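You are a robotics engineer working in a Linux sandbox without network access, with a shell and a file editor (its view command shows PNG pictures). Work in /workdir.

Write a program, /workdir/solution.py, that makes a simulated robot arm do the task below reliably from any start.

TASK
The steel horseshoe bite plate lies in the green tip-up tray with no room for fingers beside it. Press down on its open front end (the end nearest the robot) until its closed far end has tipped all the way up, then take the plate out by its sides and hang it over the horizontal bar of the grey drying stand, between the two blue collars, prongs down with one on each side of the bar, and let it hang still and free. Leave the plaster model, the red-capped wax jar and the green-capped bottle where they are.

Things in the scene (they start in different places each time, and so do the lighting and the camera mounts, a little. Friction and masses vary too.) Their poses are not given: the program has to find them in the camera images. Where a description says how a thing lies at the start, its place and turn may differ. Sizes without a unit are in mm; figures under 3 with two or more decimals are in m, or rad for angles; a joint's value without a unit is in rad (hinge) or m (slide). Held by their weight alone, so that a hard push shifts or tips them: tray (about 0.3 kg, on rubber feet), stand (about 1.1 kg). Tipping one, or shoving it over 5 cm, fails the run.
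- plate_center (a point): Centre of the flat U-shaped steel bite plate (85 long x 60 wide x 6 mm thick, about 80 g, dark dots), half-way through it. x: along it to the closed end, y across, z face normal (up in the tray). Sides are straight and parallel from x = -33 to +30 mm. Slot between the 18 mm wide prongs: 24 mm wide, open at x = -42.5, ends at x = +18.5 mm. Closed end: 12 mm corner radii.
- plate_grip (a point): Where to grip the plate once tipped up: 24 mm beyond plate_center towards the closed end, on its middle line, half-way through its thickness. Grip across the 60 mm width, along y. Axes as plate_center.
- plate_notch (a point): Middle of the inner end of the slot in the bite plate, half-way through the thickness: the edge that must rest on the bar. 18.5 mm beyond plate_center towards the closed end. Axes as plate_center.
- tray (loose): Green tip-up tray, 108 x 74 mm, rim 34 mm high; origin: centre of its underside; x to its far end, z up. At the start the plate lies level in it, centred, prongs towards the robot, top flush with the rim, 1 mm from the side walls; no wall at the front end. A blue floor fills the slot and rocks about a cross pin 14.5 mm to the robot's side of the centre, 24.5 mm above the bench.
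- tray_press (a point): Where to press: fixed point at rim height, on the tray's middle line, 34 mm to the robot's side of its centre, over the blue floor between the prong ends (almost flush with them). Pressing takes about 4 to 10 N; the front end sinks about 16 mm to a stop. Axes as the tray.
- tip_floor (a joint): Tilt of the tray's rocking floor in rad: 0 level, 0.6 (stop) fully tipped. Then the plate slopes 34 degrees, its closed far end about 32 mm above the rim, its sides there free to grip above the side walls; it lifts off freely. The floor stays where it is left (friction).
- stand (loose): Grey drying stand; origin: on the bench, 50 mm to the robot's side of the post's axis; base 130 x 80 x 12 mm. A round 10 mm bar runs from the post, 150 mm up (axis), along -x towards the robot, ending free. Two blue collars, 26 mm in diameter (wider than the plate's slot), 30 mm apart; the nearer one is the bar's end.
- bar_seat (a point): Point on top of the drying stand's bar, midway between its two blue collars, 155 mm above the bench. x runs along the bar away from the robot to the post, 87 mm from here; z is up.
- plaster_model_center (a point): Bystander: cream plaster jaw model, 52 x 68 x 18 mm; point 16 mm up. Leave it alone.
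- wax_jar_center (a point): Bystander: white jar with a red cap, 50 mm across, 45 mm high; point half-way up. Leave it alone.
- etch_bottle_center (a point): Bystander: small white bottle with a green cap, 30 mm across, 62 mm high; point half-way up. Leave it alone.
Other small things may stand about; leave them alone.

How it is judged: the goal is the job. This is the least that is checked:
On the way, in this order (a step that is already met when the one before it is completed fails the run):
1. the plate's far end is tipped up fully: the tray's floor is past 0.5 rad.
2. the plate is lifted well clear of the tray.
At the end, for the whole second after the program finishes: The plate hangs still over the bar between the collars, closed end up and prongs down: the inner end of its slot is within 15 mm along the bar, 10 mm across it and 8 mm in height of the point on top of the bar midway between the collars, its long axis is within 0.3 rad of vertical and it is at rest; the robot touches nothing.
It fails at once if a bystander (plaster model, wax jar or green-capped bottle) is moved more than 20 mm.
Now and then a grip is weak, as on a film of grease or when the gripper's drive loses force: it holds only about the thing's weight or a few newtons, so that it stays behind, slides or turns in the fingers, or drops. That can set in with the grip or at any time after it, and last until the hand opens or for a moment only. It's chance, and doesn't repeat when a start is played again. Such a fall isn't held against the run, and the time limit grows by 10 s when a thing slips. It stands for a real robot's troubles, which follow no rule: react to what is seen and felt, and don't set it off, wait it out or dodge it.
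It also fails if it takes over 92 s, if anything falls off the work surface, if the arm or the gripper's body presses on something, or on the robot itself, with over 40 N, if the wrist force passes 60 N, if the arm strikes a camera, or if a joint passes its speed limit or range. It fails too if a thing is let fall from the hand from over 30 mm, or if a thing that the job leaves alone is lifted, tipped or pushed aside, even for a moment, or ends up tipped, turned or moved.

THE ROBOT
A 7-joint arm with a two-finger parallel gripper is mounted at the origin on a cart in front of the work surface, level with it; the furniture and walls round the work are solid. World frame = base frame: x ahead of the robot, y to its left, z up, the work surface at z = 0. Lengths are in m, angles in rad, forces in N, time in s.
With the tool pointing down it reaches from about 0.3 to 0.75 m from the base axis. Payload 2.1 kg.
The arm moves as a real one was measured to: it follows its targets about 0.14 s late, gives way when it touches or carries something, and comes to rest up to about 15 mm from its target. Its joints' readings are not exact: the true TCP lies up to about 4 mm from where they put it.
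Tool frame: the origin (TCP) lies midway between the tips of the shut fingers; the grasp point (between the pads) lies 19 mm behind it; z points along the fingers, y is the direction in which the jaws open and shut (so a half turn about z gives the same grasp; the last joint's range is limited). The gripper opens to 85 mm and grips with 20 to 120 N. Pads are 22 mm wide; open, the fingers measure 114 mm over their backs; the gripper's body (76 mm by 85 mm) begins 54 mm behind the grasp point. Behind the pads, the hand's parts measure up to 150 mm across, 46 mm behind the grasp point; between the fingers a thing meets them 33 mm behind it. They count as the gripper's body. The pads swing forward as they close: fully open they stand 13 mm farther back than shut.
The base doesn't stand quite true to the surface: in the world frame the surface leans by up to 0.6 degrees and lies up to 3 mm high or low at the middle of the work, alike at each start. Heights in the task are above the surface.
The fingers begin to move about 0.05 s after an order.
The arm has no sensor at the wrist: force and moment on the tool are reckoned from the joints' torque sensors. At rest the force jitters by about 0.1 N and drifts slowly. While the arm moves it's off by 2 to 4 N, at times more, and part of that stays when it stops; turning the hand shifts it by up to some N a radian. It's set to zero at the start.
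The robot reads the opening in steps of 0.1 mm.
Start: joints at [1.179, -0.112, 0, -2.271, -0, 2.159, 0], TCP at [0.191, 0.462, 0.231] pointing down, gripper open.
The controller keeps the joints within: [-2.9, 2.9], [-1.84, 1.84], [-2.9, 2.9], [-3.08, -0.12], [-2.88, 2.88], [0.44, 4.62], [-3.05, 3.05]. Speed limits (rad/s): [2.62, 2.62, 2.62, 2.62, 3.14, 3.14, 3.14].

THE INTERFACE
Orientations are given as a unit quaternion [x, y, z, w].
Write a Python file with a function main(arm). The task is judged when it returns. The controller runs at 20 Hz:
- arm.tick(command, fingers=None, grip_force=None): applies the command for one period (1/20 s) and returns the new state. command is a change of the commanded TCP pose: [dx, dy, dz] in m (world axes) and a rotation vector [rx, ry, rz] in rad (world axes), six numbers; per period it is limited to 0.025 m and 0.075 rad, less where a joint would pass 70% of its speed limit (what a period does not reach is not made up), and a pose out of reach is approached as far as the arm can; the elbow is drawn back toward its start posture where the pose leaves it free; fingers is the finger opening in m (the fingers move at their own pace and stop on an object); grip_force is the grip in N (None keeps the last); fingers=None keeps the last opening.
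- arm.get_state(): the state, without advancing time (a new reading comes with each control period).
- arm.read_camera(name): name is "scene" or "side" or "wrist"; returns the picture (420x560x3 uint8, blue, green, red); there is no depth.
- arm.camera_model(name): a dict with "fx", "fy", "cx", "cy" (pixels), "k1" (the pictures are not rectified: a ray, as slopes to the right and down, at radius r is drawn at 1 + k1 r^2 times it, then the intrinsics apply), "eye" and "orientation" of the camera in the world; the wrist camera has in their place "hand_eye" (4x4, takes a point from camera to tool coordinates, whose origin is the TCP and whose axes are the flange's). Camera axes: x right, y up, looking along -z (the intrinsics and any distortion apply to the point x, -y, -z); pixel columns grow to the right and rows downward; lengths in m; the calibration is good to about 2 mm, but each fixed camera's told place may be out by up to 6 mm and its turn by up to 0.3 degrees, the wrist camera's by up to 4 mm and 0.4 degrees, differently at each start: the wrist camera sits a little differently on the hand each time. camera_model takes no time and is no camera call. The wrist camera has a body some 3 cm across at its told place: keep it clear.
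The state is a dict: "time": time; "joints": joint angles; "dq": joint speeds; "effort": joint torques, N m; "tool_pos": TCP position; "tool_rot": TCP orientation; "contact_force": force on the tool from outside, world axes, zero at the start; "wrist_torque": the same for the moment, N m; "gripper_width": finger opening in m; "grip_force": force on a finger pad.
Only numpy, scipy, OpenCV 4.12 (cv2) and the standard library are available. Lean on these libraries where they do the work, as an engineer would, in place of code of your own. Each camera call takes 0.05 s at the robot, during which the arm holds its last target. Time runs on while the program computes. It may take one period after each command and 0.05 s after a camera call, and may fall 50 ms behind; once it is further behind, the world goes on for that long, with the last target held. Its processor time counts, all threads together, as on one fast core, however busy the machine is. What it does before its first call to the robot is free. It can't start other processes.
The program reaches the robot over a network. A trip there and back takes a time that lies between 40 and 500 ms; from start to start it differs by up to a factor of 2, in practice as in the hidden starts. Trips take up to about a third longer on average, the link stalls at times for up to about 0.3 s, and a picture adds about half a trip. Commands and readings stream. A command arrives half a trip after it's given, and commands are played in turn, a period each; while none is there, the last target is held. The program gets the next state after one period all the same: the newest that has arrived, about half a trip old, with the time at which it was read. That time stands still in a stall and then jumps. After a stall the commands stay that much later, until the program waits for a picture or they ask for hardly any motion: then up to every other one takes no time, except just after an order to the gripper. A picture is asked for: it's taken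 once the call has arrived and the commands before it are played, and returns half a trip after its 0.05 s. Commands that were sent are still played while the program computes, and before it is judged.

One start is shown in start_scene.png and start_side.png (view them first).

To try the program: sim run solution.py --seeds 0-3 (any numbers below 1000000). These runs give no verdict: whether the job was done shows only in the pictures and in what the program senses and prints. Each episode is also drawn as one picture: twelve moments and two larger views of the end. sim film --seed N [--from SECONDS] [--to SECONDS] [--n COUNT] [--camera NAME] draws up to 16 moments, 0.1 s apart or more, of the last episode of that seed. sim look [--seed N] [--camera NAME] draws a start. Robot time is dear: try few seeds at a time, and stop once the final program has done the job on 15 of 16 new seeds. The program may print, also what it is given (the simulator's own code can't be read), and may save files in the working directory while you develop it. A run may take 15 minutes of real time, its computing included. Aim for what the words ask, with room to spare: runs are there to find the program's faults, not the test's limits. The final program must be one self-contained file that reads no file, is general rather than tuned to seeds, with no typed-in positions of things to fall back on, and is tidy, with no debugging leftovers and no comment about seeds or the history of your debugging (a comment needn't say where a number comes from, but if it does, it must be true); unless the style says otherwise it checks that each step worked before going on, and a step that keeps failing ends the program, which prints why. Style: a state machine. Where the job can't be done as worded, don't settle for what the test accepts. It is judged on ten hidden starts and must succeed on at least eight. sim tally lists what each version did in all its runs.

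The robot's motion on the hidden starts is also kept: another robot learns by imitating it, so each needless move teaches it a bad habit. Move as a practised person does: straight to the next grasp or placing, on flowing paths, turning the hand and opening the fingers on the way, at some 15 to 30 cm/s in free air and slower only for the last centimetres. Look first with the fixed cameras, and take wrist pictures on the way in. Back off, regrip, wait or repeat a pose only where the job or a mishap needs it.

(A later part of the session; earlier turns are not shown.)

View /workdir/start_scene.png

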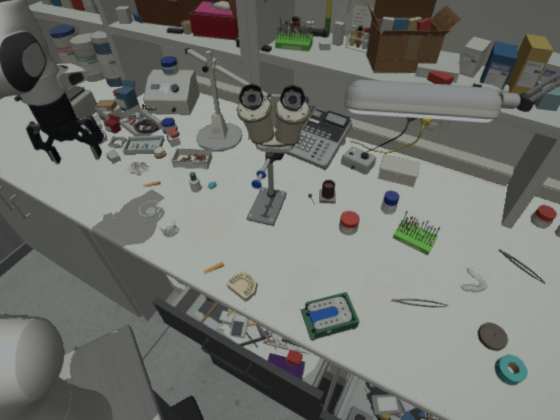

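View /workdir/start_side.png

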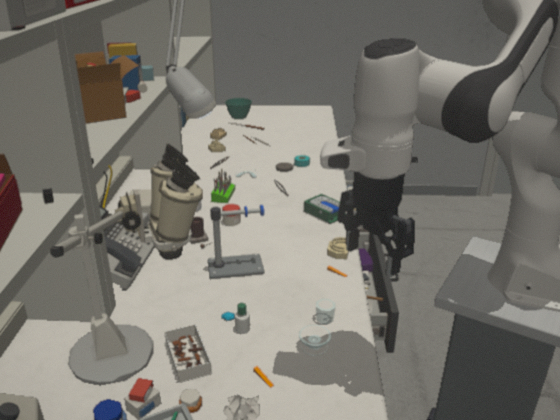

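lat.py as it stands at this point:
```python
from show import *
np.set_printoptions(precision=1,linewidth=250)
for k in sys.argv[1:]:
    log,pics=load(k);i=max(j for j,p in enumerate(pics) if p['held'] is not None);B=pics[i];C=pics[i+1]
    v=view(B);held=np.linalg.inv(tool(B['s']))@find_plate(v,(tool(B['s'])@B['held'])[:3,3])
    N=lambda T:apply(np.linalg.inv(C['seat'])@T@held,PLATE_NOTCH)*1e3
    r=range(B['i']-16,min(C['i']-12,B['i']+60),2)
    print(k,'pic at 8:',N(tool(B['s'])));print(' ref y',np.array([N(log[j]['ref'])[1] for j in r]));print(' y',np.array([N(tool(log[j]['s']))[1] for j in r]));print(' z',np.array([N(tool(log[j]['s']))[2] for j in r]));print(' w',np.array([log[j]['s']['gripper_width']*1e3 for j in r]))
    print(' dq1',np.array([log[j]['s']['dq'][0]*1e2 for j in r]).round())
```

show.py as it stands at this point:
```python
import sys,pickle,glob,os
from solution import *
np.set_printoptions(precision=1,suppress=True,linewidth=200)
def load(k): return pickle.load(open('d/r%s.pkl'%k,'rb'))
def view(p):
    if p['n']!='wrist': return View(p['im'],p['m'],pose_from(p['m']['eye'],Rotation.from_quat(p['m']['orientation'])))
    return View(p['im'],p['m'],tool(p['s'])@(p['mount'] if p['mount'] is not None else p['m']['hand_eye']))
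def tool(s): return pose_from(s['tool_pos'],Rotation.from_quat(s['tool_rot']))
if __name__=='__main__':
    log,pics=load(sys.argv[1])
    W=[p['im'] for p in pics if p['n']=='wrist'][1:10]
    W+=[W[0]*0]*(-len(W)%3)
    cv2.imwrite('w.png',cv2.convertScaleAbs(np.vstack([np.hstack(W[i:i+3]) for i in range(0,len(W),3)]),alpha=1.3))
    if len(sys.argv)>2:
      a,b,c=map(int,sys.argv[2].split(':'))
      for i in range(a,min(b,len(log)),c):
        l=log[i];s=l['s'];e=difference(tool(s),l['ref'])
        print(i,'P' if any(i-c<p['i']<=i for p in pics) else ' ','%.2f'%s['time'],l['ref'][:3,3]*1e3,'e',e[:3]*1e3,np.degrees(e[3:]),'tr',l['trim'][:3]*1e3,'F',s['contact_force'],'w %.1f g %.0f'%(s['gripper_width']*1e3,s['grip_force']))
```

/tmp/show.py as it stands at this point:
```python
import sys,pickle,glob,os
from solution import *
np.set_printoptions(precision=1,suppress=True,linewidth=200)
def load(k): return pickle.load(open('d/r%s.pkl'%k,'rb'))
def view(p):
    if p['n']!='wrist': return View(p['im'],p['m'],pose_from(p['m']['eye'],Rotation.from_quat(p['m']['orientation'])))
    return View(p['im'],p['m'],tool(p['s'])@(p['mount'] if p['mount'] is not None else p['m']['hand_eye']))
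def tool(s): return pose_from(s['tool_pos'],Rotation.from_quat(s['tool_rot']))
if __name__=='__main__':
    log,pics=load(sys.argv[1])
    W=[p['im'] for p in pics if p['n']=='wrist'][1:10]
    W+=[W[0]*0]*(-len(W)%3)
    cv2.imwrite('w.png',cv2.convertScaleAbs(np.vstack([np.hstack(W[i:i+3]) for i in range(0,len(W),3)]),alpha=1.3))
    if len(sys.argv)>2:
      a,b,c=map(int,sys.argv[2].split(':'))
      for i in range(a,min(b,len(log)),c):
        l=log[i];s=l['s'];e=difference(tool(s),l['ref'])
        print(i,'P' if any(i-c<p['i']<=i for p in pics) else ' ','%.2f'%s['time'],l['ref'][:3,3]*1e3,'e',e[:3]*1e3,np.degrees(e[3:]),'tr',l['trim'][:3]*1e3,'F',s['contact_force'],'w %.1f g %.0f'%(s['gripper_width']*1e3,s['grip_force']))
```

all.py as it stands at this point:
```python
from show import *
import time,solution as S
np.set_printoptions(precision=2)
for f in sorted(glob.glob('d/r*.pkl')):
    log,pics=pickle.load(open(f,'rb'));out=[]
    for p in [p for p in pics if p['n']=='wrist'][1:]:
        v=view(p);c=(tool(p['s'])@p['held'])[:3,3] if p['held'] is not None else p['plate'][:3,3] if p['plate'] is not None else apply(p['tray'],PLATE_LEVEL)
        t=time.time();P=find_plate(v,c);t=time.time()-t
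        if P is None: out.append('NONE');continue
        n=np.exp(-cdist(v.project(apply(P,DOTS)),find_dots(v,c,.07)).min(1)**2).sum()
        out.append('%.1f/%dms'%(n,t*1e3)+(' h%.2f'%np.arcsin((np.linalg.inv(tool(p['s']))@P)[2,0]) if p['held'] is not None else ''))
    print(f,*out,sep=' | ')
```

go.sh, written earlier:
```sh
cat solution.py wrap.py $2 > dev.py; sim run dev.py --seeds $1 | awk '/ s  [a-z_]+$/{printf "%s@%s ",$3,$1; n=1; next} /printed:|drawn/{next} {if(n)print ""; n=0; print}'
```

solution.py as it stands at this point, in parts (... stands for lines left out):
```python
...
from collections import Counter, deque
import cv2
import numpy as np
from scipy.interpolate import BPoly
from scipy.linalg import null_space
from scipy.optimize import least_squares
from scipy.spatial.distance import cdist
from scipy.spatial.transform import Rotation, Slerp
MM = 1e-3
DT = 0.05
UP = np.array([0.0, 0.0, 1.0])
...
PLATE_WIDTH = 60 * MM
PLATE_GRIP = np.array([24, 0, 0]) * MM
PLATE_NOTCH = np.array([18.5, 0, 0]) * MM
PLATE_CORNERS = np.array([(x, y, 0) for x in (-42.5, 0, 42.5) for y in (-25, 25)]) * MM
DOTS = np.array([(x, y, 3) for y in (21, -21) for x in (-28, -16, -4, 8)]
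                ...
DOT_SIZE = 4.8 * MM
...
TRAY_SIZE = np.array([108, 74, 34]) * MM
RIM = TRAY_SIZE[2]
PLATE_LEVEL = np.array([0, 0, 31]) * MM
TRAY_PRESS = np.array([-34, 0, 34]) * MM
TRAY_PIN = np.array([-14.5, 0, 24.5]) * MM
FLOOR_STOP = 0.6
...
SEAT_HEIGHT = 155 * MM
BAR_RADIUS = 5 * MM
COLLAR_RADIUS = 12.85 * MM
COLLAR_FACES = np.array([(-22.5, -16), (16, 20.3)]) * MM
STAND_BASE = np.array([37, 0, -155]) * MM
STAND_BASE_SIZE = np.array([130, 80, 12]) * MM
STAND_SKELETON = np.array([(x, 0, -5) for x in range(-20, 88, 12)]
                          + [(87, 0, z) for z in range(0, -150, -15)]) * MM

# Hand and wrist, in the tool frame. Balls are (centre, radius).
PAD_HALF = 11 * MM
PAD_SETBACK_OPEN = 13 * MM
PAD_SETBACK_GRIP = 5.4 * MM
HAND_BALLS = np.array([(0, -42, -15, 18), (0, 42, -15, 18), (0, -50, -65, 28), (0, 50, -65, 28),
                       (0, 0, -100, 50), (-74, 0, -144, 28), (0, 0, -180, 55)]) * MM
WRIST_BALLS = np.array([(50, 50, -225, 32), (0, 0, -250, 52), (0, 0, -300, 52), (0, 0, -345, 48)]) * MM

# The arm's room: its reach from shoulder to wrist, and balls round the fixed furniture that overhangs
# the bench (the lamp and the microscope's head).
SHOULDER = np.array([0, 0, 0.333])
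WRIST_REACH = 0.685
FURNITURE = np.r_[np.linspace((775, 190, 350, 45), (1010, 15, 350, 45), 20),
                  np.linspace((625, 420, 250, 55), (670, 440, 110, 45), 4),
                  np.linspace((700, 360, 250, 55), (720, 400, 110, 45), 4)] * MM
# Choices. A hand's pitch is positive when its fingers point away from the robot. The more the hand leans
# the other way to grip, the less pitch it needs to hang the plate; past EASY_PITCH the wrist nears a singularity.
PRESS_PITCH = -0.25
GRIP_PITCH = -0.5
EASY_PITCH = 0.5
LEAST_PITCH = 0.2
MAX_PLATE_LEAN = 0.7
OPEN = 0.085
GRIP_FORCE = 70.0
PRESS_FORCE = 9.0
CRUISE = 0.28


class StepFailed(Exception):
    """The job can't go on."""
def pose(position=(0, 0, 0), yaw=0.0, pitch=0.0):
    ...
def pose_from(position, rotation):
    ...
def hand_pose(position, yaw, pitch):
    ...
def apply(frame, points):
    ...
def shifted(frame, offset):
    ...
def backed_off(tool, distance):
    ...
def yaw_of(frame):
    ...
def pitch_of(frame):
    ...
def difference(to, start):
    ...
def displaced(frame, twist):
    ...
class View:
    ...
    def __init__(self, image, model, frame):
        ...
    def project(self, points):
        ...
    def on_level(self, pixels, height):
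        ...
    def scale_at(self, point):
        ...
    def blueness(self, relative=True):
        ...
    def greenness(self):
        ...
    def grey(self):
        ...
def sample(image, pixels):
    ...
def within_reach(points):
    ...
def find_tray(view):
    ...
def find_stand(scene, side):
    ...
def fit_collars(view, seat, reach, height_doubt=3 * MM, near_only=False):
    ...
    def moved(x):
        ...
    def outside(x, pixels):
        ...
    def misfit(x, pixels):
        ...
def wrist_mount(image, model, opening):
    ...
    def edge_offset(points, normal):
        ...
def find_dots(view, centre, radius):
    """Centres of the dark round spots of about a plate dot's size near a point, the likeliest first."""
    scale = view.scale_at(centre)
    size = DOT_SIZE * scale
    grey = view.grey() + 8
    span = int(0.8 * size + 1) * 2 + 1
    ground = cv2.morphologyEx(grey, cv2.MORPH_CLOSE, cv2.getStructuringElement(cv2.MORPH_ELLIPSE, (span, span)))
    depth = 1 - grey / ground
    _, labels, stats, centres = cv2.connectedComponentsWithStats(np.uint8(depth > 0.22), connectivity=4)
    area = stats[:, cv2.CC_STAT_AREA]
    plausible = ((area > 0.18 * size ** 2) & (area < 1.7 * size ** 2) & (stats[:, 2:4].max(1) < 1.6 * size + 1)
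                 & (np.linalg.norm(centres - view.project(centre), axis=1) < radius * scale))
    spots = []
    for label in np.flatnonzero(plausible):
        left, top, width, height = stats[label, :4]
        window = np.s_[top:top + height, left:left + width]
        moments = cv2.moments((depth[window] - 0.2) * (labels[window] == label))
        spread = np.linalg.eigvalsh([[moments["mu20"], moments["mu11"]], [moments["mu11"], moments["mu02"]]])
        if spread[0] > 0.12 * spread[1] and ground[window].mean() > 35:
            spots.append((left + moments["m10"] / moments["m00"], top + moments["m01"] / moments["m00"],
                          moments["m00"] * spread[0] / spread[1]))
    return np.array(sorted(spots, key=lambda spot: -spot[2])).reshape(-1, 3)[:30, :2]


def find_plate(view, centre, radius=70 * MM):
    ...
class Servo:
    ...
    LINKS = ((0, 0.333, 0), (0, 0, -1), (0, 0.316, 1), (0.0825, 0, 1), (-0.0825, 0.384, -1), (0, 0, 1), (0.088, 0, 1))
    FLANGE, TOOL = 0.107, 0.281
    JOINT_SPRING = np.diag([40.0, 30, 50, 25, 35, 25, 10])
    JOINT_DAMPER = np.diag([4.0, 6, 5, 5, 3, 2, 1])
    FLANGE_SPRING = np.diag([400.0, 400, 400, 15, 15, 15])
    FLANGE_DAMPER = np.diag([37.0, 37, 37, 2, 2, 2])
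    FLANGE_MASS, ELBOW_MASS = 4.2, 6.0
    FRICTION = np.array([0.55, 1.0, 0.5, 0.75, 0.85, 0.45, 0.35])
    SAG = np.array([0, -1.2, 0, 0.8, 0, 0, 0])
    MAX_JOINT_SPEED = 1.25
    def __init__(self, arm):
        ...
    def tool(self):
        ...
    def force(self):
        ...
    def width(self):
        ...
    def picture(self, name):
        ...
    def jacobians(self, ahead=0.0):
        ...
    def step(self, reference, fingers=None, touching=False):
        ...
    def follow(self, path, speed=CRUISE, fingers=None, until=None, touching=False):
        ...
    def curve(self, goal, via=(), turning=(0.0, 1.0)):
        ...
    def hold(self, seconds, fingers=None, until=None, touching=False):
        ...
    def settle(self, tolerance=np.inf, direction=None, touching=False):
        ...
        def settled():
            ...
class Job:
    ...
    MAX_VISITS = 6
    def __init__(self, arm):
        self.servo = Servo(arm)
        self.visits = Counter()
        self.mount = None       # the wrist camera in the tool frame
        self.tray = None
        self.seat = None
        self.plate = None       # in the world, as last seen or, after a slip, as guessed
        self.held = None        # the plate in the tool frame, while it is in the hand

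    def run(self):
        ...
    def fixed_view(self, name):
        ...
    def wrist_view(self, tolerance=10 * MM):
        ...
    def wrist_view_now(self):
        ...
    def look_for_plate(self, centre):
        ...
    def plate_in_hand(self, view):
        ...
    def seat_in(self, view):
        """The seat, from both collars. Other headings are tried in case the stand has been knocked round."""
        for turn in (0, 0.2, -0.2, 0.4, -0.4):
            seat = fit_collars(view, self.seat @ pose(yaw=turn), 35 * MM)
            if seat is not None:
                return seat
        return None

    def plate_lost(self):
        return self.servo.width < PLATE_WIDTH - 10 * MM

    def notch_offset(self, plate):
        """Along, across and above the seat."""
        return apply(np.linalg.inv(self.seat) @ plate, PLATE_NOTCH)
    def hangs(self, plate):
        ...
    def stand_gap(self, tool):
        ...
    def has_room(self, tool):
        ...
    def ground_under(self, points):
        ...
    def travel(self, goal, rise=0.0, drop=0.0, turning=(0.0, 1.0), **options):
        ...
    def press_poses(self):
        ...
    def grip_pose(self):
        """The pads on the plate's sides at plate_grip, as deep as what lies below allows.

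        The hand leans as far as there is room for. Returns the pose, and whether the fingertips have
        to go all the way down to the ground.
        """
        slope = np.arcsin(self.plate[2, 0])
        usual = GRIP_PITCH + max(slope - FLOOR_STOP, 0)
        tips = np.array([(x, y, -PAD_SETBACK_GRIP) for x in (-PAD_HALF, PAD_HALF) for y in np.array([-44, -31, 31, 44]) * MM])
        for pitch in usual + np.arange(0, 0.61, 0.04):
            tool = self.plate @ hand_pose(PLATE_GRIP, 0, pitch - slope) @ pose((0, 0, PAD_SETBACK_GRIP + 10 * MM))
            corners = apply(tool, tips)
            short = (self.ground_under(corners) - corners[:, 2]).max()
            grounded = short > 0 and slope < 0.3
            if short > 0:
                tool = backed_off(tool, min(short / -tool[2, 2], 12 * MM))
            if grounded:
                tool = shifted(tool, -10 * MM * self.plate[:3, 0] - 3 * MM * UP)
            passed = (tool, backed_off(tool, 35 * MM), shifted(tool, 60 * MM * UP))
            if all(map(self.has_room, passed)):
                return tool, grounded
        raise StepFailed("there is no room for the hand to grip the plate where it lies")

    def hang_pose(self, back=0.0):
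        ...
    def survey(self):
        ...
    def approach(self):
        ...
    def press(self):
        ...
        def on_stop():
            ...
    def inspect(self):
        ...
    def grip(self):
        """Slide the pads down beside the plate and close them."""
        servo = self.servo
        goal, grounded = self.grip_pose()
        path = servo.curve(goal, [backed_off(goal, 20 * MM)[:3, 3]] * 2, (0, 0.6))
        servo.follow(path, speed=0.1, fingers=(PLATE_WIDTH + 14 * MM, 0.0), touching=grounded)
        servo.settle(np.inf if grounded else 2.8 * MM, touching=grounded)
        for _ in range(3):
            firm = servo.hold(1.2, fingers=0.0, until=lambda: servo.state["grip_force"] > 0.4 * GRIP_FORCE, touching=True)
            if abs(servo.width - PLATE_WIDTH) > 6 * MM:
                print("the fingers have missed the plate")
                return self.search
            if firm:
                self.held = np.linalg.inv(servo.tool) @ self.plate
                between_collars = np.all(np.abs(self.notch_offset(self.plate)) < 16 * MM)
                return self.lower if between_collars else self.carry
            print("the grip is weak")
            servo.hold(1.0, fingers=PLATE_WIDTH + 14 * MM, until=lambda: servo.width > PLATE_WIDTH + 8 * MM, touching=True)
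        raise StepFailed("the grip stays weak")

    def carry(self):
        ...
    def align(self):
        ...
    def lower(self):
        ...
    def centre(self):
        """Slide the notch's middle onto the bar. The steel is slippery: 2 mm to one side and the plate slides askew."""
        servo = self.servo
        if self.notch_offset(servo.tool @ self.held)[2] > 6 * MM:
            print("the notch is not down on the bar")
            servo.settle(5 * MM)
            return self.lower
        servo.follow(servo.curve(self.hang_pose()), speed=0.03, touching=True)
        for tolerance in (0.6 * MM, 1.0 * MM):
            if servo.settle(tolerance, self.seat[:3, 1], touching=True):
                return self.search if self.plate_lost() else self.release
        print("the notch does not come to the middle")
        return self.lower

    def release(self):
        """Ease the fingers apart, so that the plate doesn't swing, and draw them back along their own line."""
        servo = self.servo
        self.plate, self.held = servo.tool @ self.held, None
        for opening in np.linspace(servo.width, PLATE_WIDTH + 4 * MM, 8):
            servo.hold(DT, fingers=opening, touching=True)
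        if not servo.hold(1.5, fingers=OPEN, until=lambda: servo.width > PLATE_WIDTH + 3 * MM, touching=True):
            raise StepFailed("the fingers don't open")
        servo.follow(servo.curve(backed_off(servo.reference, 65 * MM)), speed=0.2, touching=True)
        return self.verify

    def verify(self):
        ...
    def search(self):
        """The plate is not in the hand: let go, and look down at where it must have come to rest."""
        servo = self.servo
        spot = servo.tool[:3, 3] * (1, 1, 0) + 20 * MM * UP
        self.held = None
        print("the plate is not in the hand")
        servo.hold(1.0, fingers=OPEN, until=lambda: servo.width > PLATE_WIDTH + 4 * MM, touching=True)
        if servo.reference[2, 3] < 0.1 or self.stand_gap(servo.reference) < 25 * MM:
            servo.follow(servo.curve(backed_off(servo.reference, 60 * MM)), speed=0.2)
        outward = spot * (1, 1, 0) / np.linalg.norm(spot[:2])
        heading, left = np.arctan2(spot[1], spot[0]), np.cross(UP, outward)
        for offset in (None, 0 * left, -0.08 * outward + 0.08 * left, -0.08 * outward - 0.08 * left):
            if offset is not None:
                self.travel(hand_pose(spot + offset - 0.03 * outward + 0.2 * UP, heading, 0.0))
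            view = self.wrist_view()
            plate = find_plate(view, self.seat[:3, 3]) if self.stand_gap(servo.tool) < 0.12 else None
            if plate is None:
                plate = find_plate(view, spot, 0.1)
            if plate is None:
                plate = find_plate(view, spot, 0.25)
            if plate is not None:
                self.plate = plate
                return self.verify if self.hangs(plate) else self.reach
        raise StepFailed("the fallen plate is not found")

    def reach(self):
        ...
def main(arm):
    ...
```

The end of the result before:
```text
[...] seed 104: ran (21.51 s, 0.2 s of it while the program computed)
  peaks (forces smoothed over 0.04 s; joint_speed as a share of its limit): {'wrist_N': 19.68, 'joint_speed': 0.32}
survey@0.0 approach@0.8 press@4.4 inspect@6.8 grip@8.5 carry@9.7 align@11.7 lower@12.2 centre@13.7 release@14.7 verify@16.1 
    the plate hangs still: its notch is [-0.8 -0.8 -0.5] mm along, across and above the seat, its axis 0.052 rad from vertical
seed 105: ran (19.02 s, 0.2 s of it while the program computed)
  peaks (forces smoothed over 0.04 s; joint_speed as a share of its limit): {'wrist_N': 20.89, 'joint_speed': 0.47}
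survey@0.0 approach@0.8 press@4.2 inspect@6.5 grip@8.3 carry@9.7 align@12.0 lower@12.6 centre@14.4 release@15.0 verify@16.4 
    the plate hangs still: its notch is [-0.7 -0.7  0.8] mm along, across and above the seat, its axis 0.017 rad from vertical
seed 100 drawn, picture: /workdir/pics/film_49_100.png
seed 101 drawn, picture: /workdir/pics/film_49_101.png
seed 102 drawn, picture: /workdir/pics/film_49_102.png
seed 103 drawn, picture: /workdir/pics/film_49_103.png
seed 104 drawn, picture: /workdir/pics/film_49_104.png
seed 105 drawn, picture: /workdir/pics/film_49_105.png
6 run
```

```bash
cd /workdir; wc -l solution.py; grep -n "^def \|^class " solution.py; sh go.sh 103 | tee /tmp/o; python3 lat.py $(awk '/key/{print $2}' /tmp/o)
```

View /workdir/pics/film_49_104.png

```text
959 solution.py
76:class StepFailed(Exception):
82:def pose(position=(0, 0, 0), yaw=0.0, pitch=0.0):
90:def pose_from(position, rotation):
96:def hand_pose(position, yaw, pitch):
100:def apply(frame, points):
104:def shifted(frame, offset):
108:def backed_off(tool, distance):
112:def yaw_of(frame):
117:def pitch_of(frame):
121:def difference(to, start):
127:def displaced(frame, twist):
134:class View:
172:def sample(image, pixels):
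177:def within_reach(points):
182:def find_tray(view):
202:def find_stand(scene, side):
233:def fit_collars(view, seat, reach, height_doubt=3 * MM, near_only=False):
297:def wrist_mount(image, model, opening):
329:def find_dots(view, centre, radius):
353:def find_plate(view, centre, radius=70 * MM):
401:class Servo:
572:class Job:
955:def main(arm):
seed 103: ran (22.6 s, 0.24 s of it while the program computed)
  peaks (forces smoothed over 0.04 s; joint_speed as a share of its limit): {'wrist_N': 23.38, 'joint_speed': 0.41}
survey@0.0 approach@0.8 press@3.9 inspect@6.2 grip@7.9 carry@9.0 align@11.5 lower@12.0 centre@13.8 release@14.1 verify@15.5 
    the plate hangs still: its notch is [-1.  -0.6 -0.4] mm along, across and above the seat, its axis 0.026 rad from vertical
    key 246310
    DBG hang [ 0.43  0.02  0.19 -2.58 -0.26  3.08  0.28] rel -1.09 maxdq 1.07 delay 3
1 run
246310 pic at 8: [-0.7 -0.3  0.9]
 ref y [ 0.4  0.4  0.4  0.4  0.4  0.4  0.4  0.4  0.3  0.1 -0.  -0.  -0.  -0.  -0.  -0.   0.   0.   0.   0. ]
 y [-0.1 -0.5 -0.2  0.6  1.1  1.1  0.9  1.  -0.3 -0.3 -0.4 -0.7 -0.7 -0.5 -0.4 -0.5 -0.5 -0.5 -0.4 -0.3]
 z [82.5 72.4 57.6 42.2 27.4 15.4  7.2  2.4  0.9  0.9  0.9  0.9  0.9  0.9  1.1  1.4  1.5  1.6  1.6  3. ]
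 w [58.  58.  58.  58.  58.  58.  58.  58.  58.  58.  58.  58.  58.  59.  60.6 62.2 63.9 76.6 85.  85. ]
 dq1 [ -1. -11.  -4.  -5.  -9. -10.  -2.  -0.   0.   0.   1.   4.   6.   7.   7.   6.   6.   6.   6.   7.]
```

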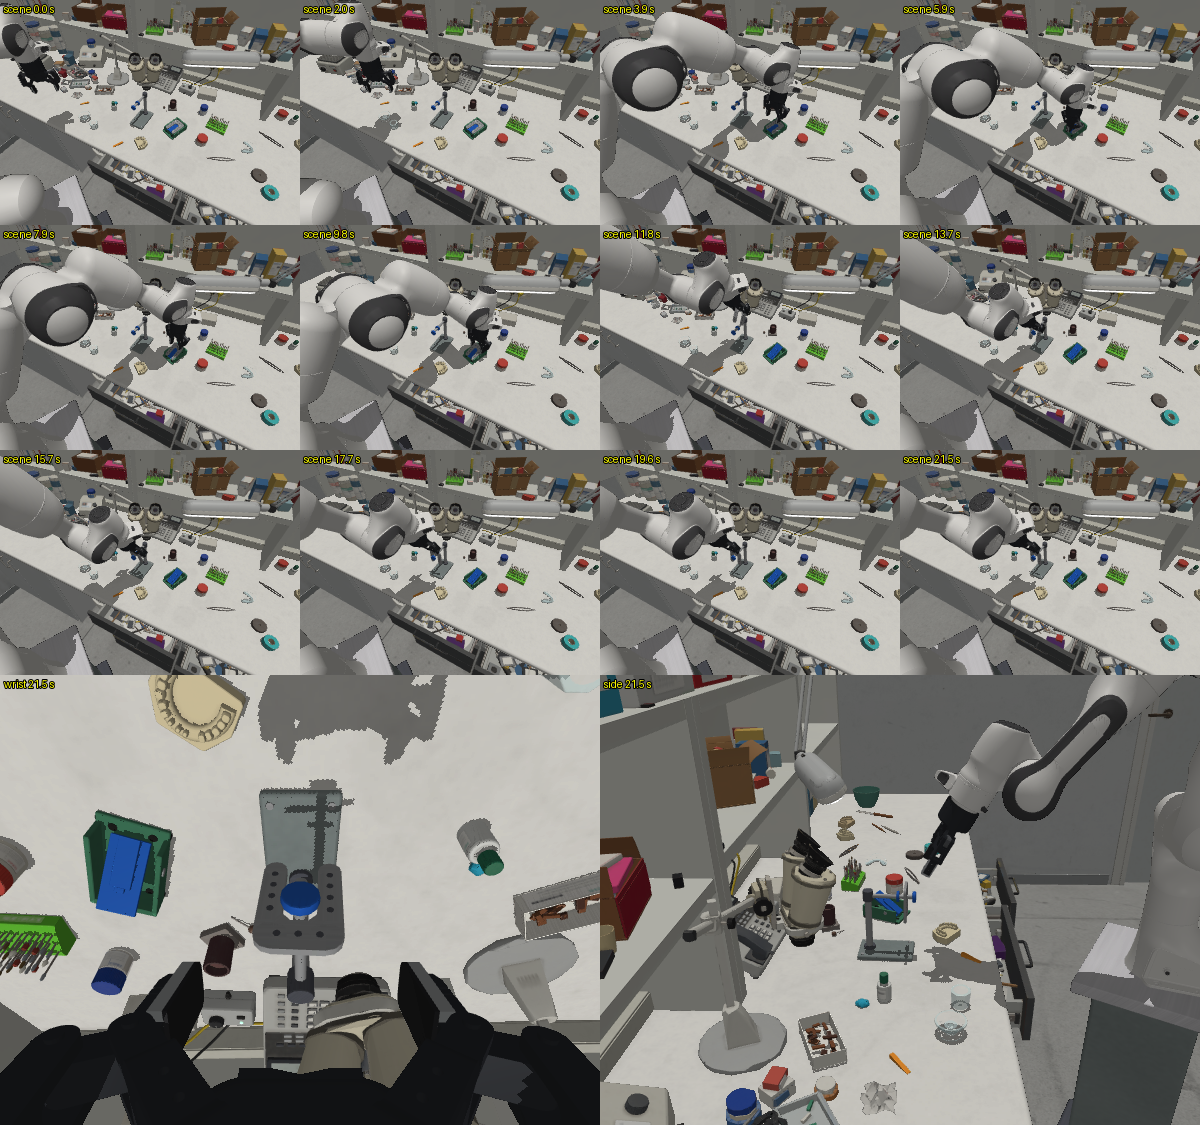

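```bash
cd /workdir; cat > sw.py <<'E'
from show import *
np.set_printoptions(precision=4)
for k in sys.argv[1:]:
    log,pics=load(k);i=max(j for j,p in enumerate(pics) if p['held'] is not None)
    for p in pics[i+1:]:
        v=view(p);P=find_plate(v,p['plate'][:3,3]);n=np.exp(-cdist(v.project(apply(P,DOTS)),find_dots(v,P[:3,3],.07)).min(1)**2).sum()
        print(k,'%.2f'%p['s']['time'],p['seat'][:3,:3].T@P[:3,0],'%.1f'%n,(apply(np.linalg.inv(p['seat'])@P,PLATE_NOTCH)*1e3).round(1),abs(p['s']['dq']).max().round(3))
E
python3 sw.py 246310 267256
```

```text
Traceback (most recent call last):
  File "/workdir/sw.py", line 6, in <module>
    v=view(p);P=find_plate(v,p['plate'][:3,3]);n=np.exp(-cdist(v.project(apply(P,DOTS)),find_dots(v,P[:3,3],.07)).min(1)**2).sum()
                                                                         ~~~~~^^^^^^^^
  File "/workdir/solution.py", line 101, in apply
    return np.asarray(points, float) @ frame[:3, :3].T + frame[:3, 3]
                                       ~~~~~^^^^^^^^
TypeError: 'NoneType' object is not subscriptable
```

```bash
cd /workdir; sed -i "s/P=find_plate(v,p\['plate'\]\[:3,3\]);n=/P=find_plate(v,p['plate'][:3,3])\n        if P is None: print('none',p['s']['time']);continue\n        n=/" sw.py; python3 sw.py 246310 267256; python3 - <<'E'
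from show import *
log,pics=load('246310');i=max(j for j,p in enumerate(pics) if p['held'] is not None);o=[]
for p in pics[i+1:i+5]:
    v=view(p);sp=find_dots(v,p['plate'][:3,3],.07);im=cv2.convertScaleAbs(cv2.resize(p['im'][130:290,215:345],None,fx=3.5,fy=3.5,interpolation=cv2.INTER_CUBIC),alpha=2)
    for u in sp: cv2.circle(im,np.int32((u-(215,130)+.5)*3.5),2,(0,0,255),-1)
    o.append(im)
cv2.imwrite('z.png',np.hstack(o))
E
```

View /workdir/z.png

```text
none 15.8917
246310 16.87 [ 0.0022 -0.0251  0.9997] 6.9 [-1.1 -0.5 -0.3] 0.007
246310 17.19 [ 0.0178 -0.0286  0.9994] 8.6 [ 0.7 -0.5 -1.1] 0.002
246310 17.62 [ 0.0042 -0.025   0.9997] 6.7 [-0.4 -0.4 -0.1] 0.003
246310 17.94 [ 0.0062 -0.0251  0.9997] 7.8 [-0.9 -0.5  0.3] 0.002
246310 18.37 [-0.0043 -0.0239  0.9997] 8.6 [-1.9 -0.4  1.3] 0.004
246310 18.69 [ 0.0084 -0.0262  0.9996] 7.8 [-0.4 -0.4 -0.2] 0.001
246310 19.12 [ 0.0088 -0.0282  0.9996] 7.8 [-0.1 -0.4 -0.5] 0.002
246310 19.44 [-0.     -0.0223  0.9998] 6.8 [-0.8 -0.5  0.2] 0.001
246310 19.87 [ 0.0006 -0.0209  0.9998] 6.9 [-0.9 -0.5  0.3] 0.001
none 20.2
246310 21.18 [ 0.006  -0.0257  0.9997] 10.7 [-1.  -0.6 -0.4] 0.005
267256 21.92 [0.3013 0.0255 0.9532] 10.9 [-2.8  0.4  1.4] 0.023
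267256 22.21 [-0.3816  0.0268  0.9239] 10.9 [-1.9  0.8  1.9] 0.019
267256 22.60 [-0.3446  0.0359  0.938 ] 10.9 [-1.9  0.7  1.7] 0.041
267256 22.89 [-0.0713  0.0369  0.9968] 11.0 [-1.7  0.8  1. ] 0.021
267256 23.28 [-0.1229  0.0386  0.9917] 10.9 [-1.9  1.   1.2] 0.041
267256 23.57 [0.1682 0.0326 0.9852] 11.0 [-1.9  1.   1.3] 0.019
267256 23.96 [-0.0119  0.0459  0.9989] 10.9 [-2.1  1.1  1.2] 0.039
267256 24.25 [0.1151 0.0397 0.9926] 10.9 [-2.   1.2  1.3] 0.016
267256 24.64 [-0.0878  0.0533  0.9947] 10.9 [-2.   1.2  1.3] 0.033
267256 24.93 [-0.0723  0.0551  0.9959] 10.9 [-2.1  1.2  1.3] 0.015
267256 25.32 [0.0511 0.0529 0.9973] 10.9 [-2.   1.3  1.2] 0.031
267256 25.61 [0.0243 0.0564 0.9981] 11.0 [-2.1  1.3  1.3] 0.015
267256 26.00 [0.0118 0.057  0.9983] 11.0 [-2.1  1.3  1.3] 0.029
267256 26.29 [0.0089 0.057  0.9983] 11.0 [-1.9  1.3  1.1] 0.014
267256 26.68 [0.0028 0.0578 0.9983] 11.0 [-2.   1.3  1.2] 0.027
267256 26.98 [0.0022 0.0576 0.9983] 11.0 [-2.1  1.3  1.2] 0.013
```

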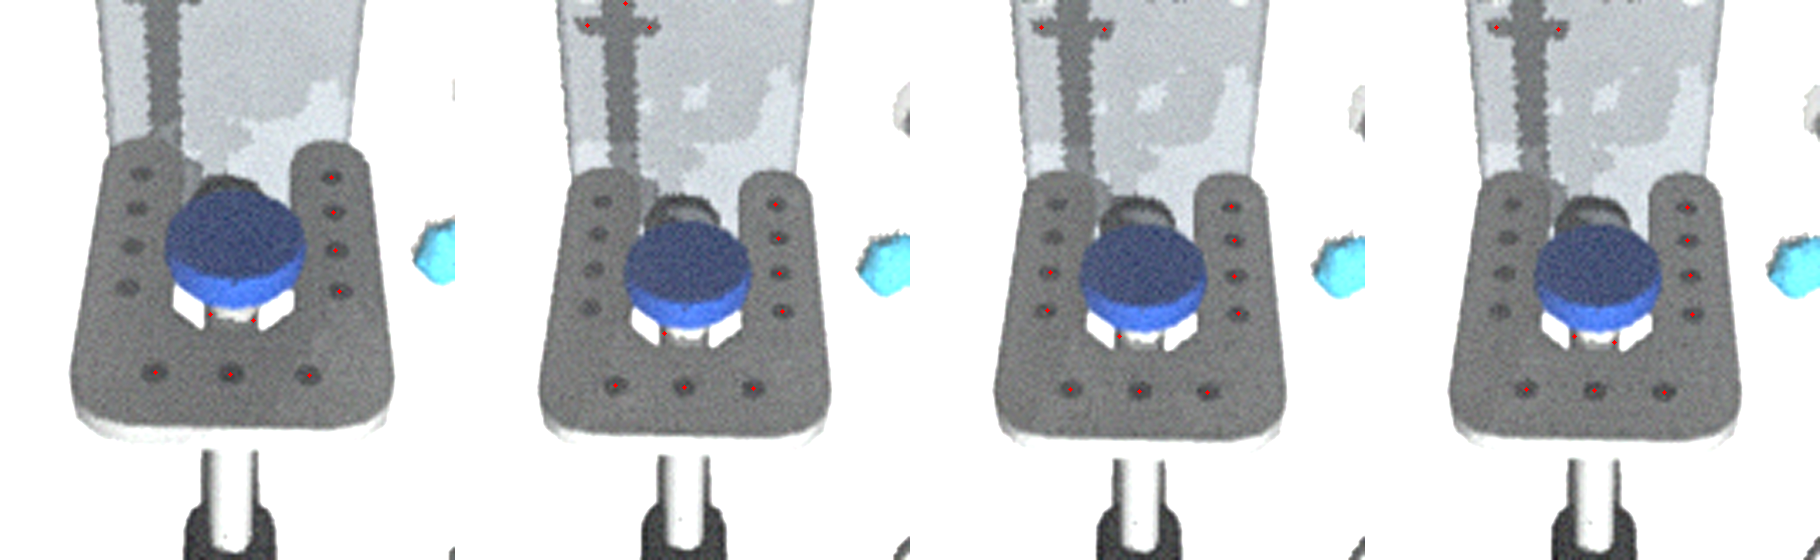

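```bash
cd /workdir; cat > all.py <<'E'
from show import *
import time
N=[];T=[]
for f in sorted(glob.glob('d/r*.pkl')):
    log,pics=pickle.load(open(f,'rb'));out=[];W=[p for p in pics if p['n']=='wrist']
    for j,p in list(enumerate(W))[1:]:
        v=view(p);c=(tool(p['s'])@p['held'])[:3,3] if p['held'] is not None else p['plate'][:3,3] if p['plate'] is not None else apply(p['tray'],PLATE_LEVEL)
        t=time.time();P=find_plate(v,c);T.append(time.time()-t);r=.07
        if P is None:
            c=tool(p['s'])[:3,3]*(1,1,0)+.02*UP
            for c,r in ((p['seat'][:3,3],.07),(c,.1),(c,.25)):
                P=find_plate(v,c,r)
                if P is not None: break
        if P is None: out.append('NONE');N.append(0);continue
        n=np.exp(-cdist(v.project(apply(P,DOTS)),find_dots(v,c,r)).min(1)**2).sum();N.append(n)
        out.append('%.1f'%n)
    print(f[3:9],*out)
print(np.mean(N),np.mean(T),np.max(T))
E
python3 all.py | tail -1; python3 - <<'E'
s=open('solution.py').read()
def rep(a,b):
    global s
    assert s.count(a)==1,a
    s=s.replace(a,b)
def between(a,b,new):
    global s
    i=s.index(a);j=s.index(b,i);s=s[:i]+new+s[j:]
between("    _, labels, stats, centres = cv2.connectedComponentsWithStats(np.uint8(depth","def find_plate(",'''    angles = np.linspace(0, 2 * np.pi, 16, endpoint=False)
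    ring = 0.85 * size * np.c_[np.cos(angles), np.sin(angles)]
    spots = np.zeros((0, 3))
    for level in (0.3, 0.19, 0.11):
        _, labels, stats, centres = cv2.connectedComponentsWithStats(np.uint8(depth > level), connectivity=4)
        area = stats[:, cv2.CC_STAT_AREA]
        plausible = ((area > 0.2 * size ** 2) & (area < 1.7 * size ** 2) & (stats[:, 2:4].max(1) < 1.6 * size + 1)
                     & (np.linalg.norm(centres - view.project(centre), axis=1) < radius * scale)
                     & (cdist(centres, spots[:, :2]) > size).all(1))
        for label in np.flatnonzero(plausible):
            left, top, width, height = stats[label, :4]
            window = np.s_[top:top + height, left:left + width]
            moments = cv2.moments((depth[window] - 0.9 * level) * (labels[window] == label))
            spot = np.array([left + moments["m10"] / moments["m00"], top + moments["m01"] / moments["m00"]])
            spread = np.linalg.eigvalsh([[moments["mu20"], moments["mu11"]], [moments["mu11"], moments["mu02"]]])
            contrast = 1 - grey[window].min() / max(np.sort(sample(grey, (spot + ring)[None])[0])[1], 1)
            if spread[0] > 0.12 * spread[1] and contrast > 0.1 and ground[window].mean() > 30:
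                spots = np.r_[spots, [[*spot, contrast]]]
    return spots[np.argsort(-spots[:, 2])[:32], :2]


''')
rep('''        servo.follow(servo.curve(self.hang_pose()), speed=0.03, touching=True)
''','''        servo.follow(servo.curve(self.hang_pose()), speed=0.03, touching=True)
        servo.hold(servo.delay * DT, touching=True)
''')
rep('''        tips = np.array([(x, y, -PAD_SETBACK_GRIP) for x in (-PAD_HALF, PAD_HALF) for y in np.array([-44, -31, 31, 44]) * MM])
''','')
rep("apply(tool, tips)","apply(tool, PAD_TIPS)")
rep("HAND_BALLS = ","PAD_TIPS = np.array([(x, y * MM, -PAD_SETBACK_GRIP) for x in (-PAD_HALF, PAD_HALF) for y in (-44, -31, 31, 44)])\nHAND_BALLS = ")
rep('''            firm = servo.hold(1.2, fingers=0.0, until=lambda: servo.state["grip_force"] > 0.4 * GRIP_FORCE, touching=True)
''','''            firm = servo.hold(1.2, fingers=0.0, until=self.grip_firm, touching=True)
''')
rep("servo.hold(1.0, fingers=PLATE_WIDTH + 14 * MM, until=lambda: servo.width > PLATE_WIDTH + 8 * MM, touching=True)","servo.hold(1.0, fingers=AJAR, until=self.fingers_clear, touching=True)")
rep("fingers=(PLATE_WIDTH + 14 * MM, 0.0)","fingers=(AJAR, 0.0)")
rep("until=lambda: servo.width > PLATE_WIDTH + 3 * MM","until=self.fingers_clear")
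rep("until=lambda: servo.width > PLATE_WIDTH + 4 * MM","until=self.fingers_clear")
rep("OPEN = 0.085\n","OPEN = 85 * MM\nAJAR = PLATE_WIDTH + 14 * MM\n")
rep('''    def plate_lost(self):''','''    def grip_firm(self):
        return self.servo.state["grip_force"] > 0.4 * GRIP_FORCE

    def fingers_clear(self):
        return self.servo.width > PLATE_WIDTH + 3.5 * MM

    def plate_lost(self):''')
rep("as last seen or, after a slip, as guessed","as last seen or reckoned")
rep('''"""Slide the notch's middle onto the bar. The steel is slippery: 2 mm to one side and the plate slides askew."""''','''"""Slide the notch's middle onto the bar: 2 mm to one side, the slippery plate may slide askew."""''')
open('solution.py','w').write(s)
E
python3 all.py;  awk 'length>120{print FNR": "length}' solution.py
```

```text
10.546046657681089 0.03168361677842982 0.0591580867767334
Traceback (most recent call last):
  File "/workdir/all.py", line 8, in <module>
    t=time.time();P=find_plate(v,c);T.append(time.time()-t);r=.07
                    ~~~~~~~~~~^^^^^
  File "/workdir/solution.py", line 362, in find_plate
    spots = find_dots(view, centre, radius)
  File "/workdir/solution.py", line 352, in find_dots
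    spot = np.array([left + moments["m10"] / moments["m00"], top + moments["m01"] / moments["m00"]])
                            ~~~~~~~~~~~~~~~^~~~~~~~~~~~~~~~
ZeroDivisionError: float division by zero
```

```bash
cd /workdir; sed -i 's/cv2.moments((depth\[window\] - 0.9 \* level) \* (labels\[window\] == label))/cv2.moments(np.float64(depth[window] - 0.9 * level) * (labels[window] == label))/' solution.py; python3 all.py; python3 sw.py 246310
```

```text
240553 10.5 11.0 10.6 10.5 10.8 10.8 10.8 10.9 10.7 10.8 10.7
244345 11.0 10.9 10.9 10.9 10.9 10.9 10.9 10.9
245202 10.9 10.8 10.9 10.6 10.8 10.8 10.6 10.7
245975 10.6 10.9 10.9 10.9 10.9 10.9 10.9
246310 10.8 10.8 10.3 10.7 10.7 10.6 10.4 10.7 10.7 10.7 10.7 10.7 10.7 10.7 10.4 10.7 10.7
246523 11.0 10.9 11.0 11.0 10.9 11.0 11.0 10.9
254510 10.9 11.0 11.0 10.9 10.9 10.9 10.9
255683 10.9 10.9 10.6 10.7 10.4 10.8 10.7 10.7 10.7
255784 10.1 10.4 10.7 10.2 11.0 10.7 9.9 10.8 10.7 10.8 10.7 10.7 10.5 10.5 10.6 10.6 10.7 10.4 10.8
259143 10.5 11.0 11.0 10.9 11.0 10.9 10.9 10.9 10.9 10.9
263606 10.9 11.0 10.4
264078 11.0 11.0 10.8 10.8 10.9 10.9 10.9 10.9
264740 10.4 10.9 10.8
265920 10.9 10.8 9.8 8.5 10.9 10.9 10.9 11.0 11.0 10.8 10.9 10.8 10.9 10.9 10.8 10.7 10.8 10.9 10.9 10.9 10.9
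266051 10.7 10.9 10.9 10.9 10.9 10.8 10.9 10.9 10.7 10.9
267256 10.8 11.0 10.9 10.8 10.9 11.0 11.0 10.9 9.9 10.9 10.9 10.9 10.9 10.9 10.9 10.9 10.9 10.9 11.0 10.9 10.9 10.9 10.9
270608 11.0 10.9 10.7 10.9 10.6 10.7 10.8
275324 10.7 9.6 10.9 10.9 10.9 10.8 10.7 10.8
275484 11.0 11.0 10.8 11.0 10.9 10.9 10.9 11.0 10.9 10.9
276962 11.0 10.9 10.9 10.9 10.9 10.9 10.9
10.78425148089663 0.03384624158634859 0.052199602127075195
246310 15.89 [ 0.0066 -0.0259  0.9996] 10.6 [-1.3 -0.7 -0.1] 0.003
246310 16.87 [ 0.005  -0.0239  0.9997] 10.4 [-0.7 -0.5 -0.6] 0.007
246310 17.19 [ 0.007  -0.0249  0.9997] 10.7 [-0.5 -0.5  0. ] 0.002
246310 17.62 [ 0.0027 -0.0242  0.9997] 10.7 [-0.8 -0.4  0.1] 0.003
246310 17.94 [ 0.005  -0.0249  0.9997] 10.7 [-0.8 -0.5  0.3] 0.002
246310 18.37 [ 0.0027 -0.0264  0.9996] 10.7 [-0.8 -0.4  0.3] 0.004
246310 18.69 [ 0.0028 -0.0241  0.9997] 10.7 [-1.  -0.5  0.4] 0.001
246310 19.12 [ 0.0071 -0.0278  0.9996] 10.7 [-0.2 -0.5 -0.4] 0.002
246310 19.44 [ 0.0012 -0.0242  0.9997] 10.7 [-0.6 -0.4 -0. ] 0.001
246310 19.87 [-0.0011 -0.025   0.9997] 10.4 [-0.9 -0.5  0.2] 0.001
246310 20.20 [ 0.0006 -0.0267  0.9996] 10.7 [-0.6 -0.5  0.1] 0.002
246310 21.18 [ 0.0008 -0.0236  0.9997] 10.7 [-1.3 -0.5 -0.2] 0.005
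```

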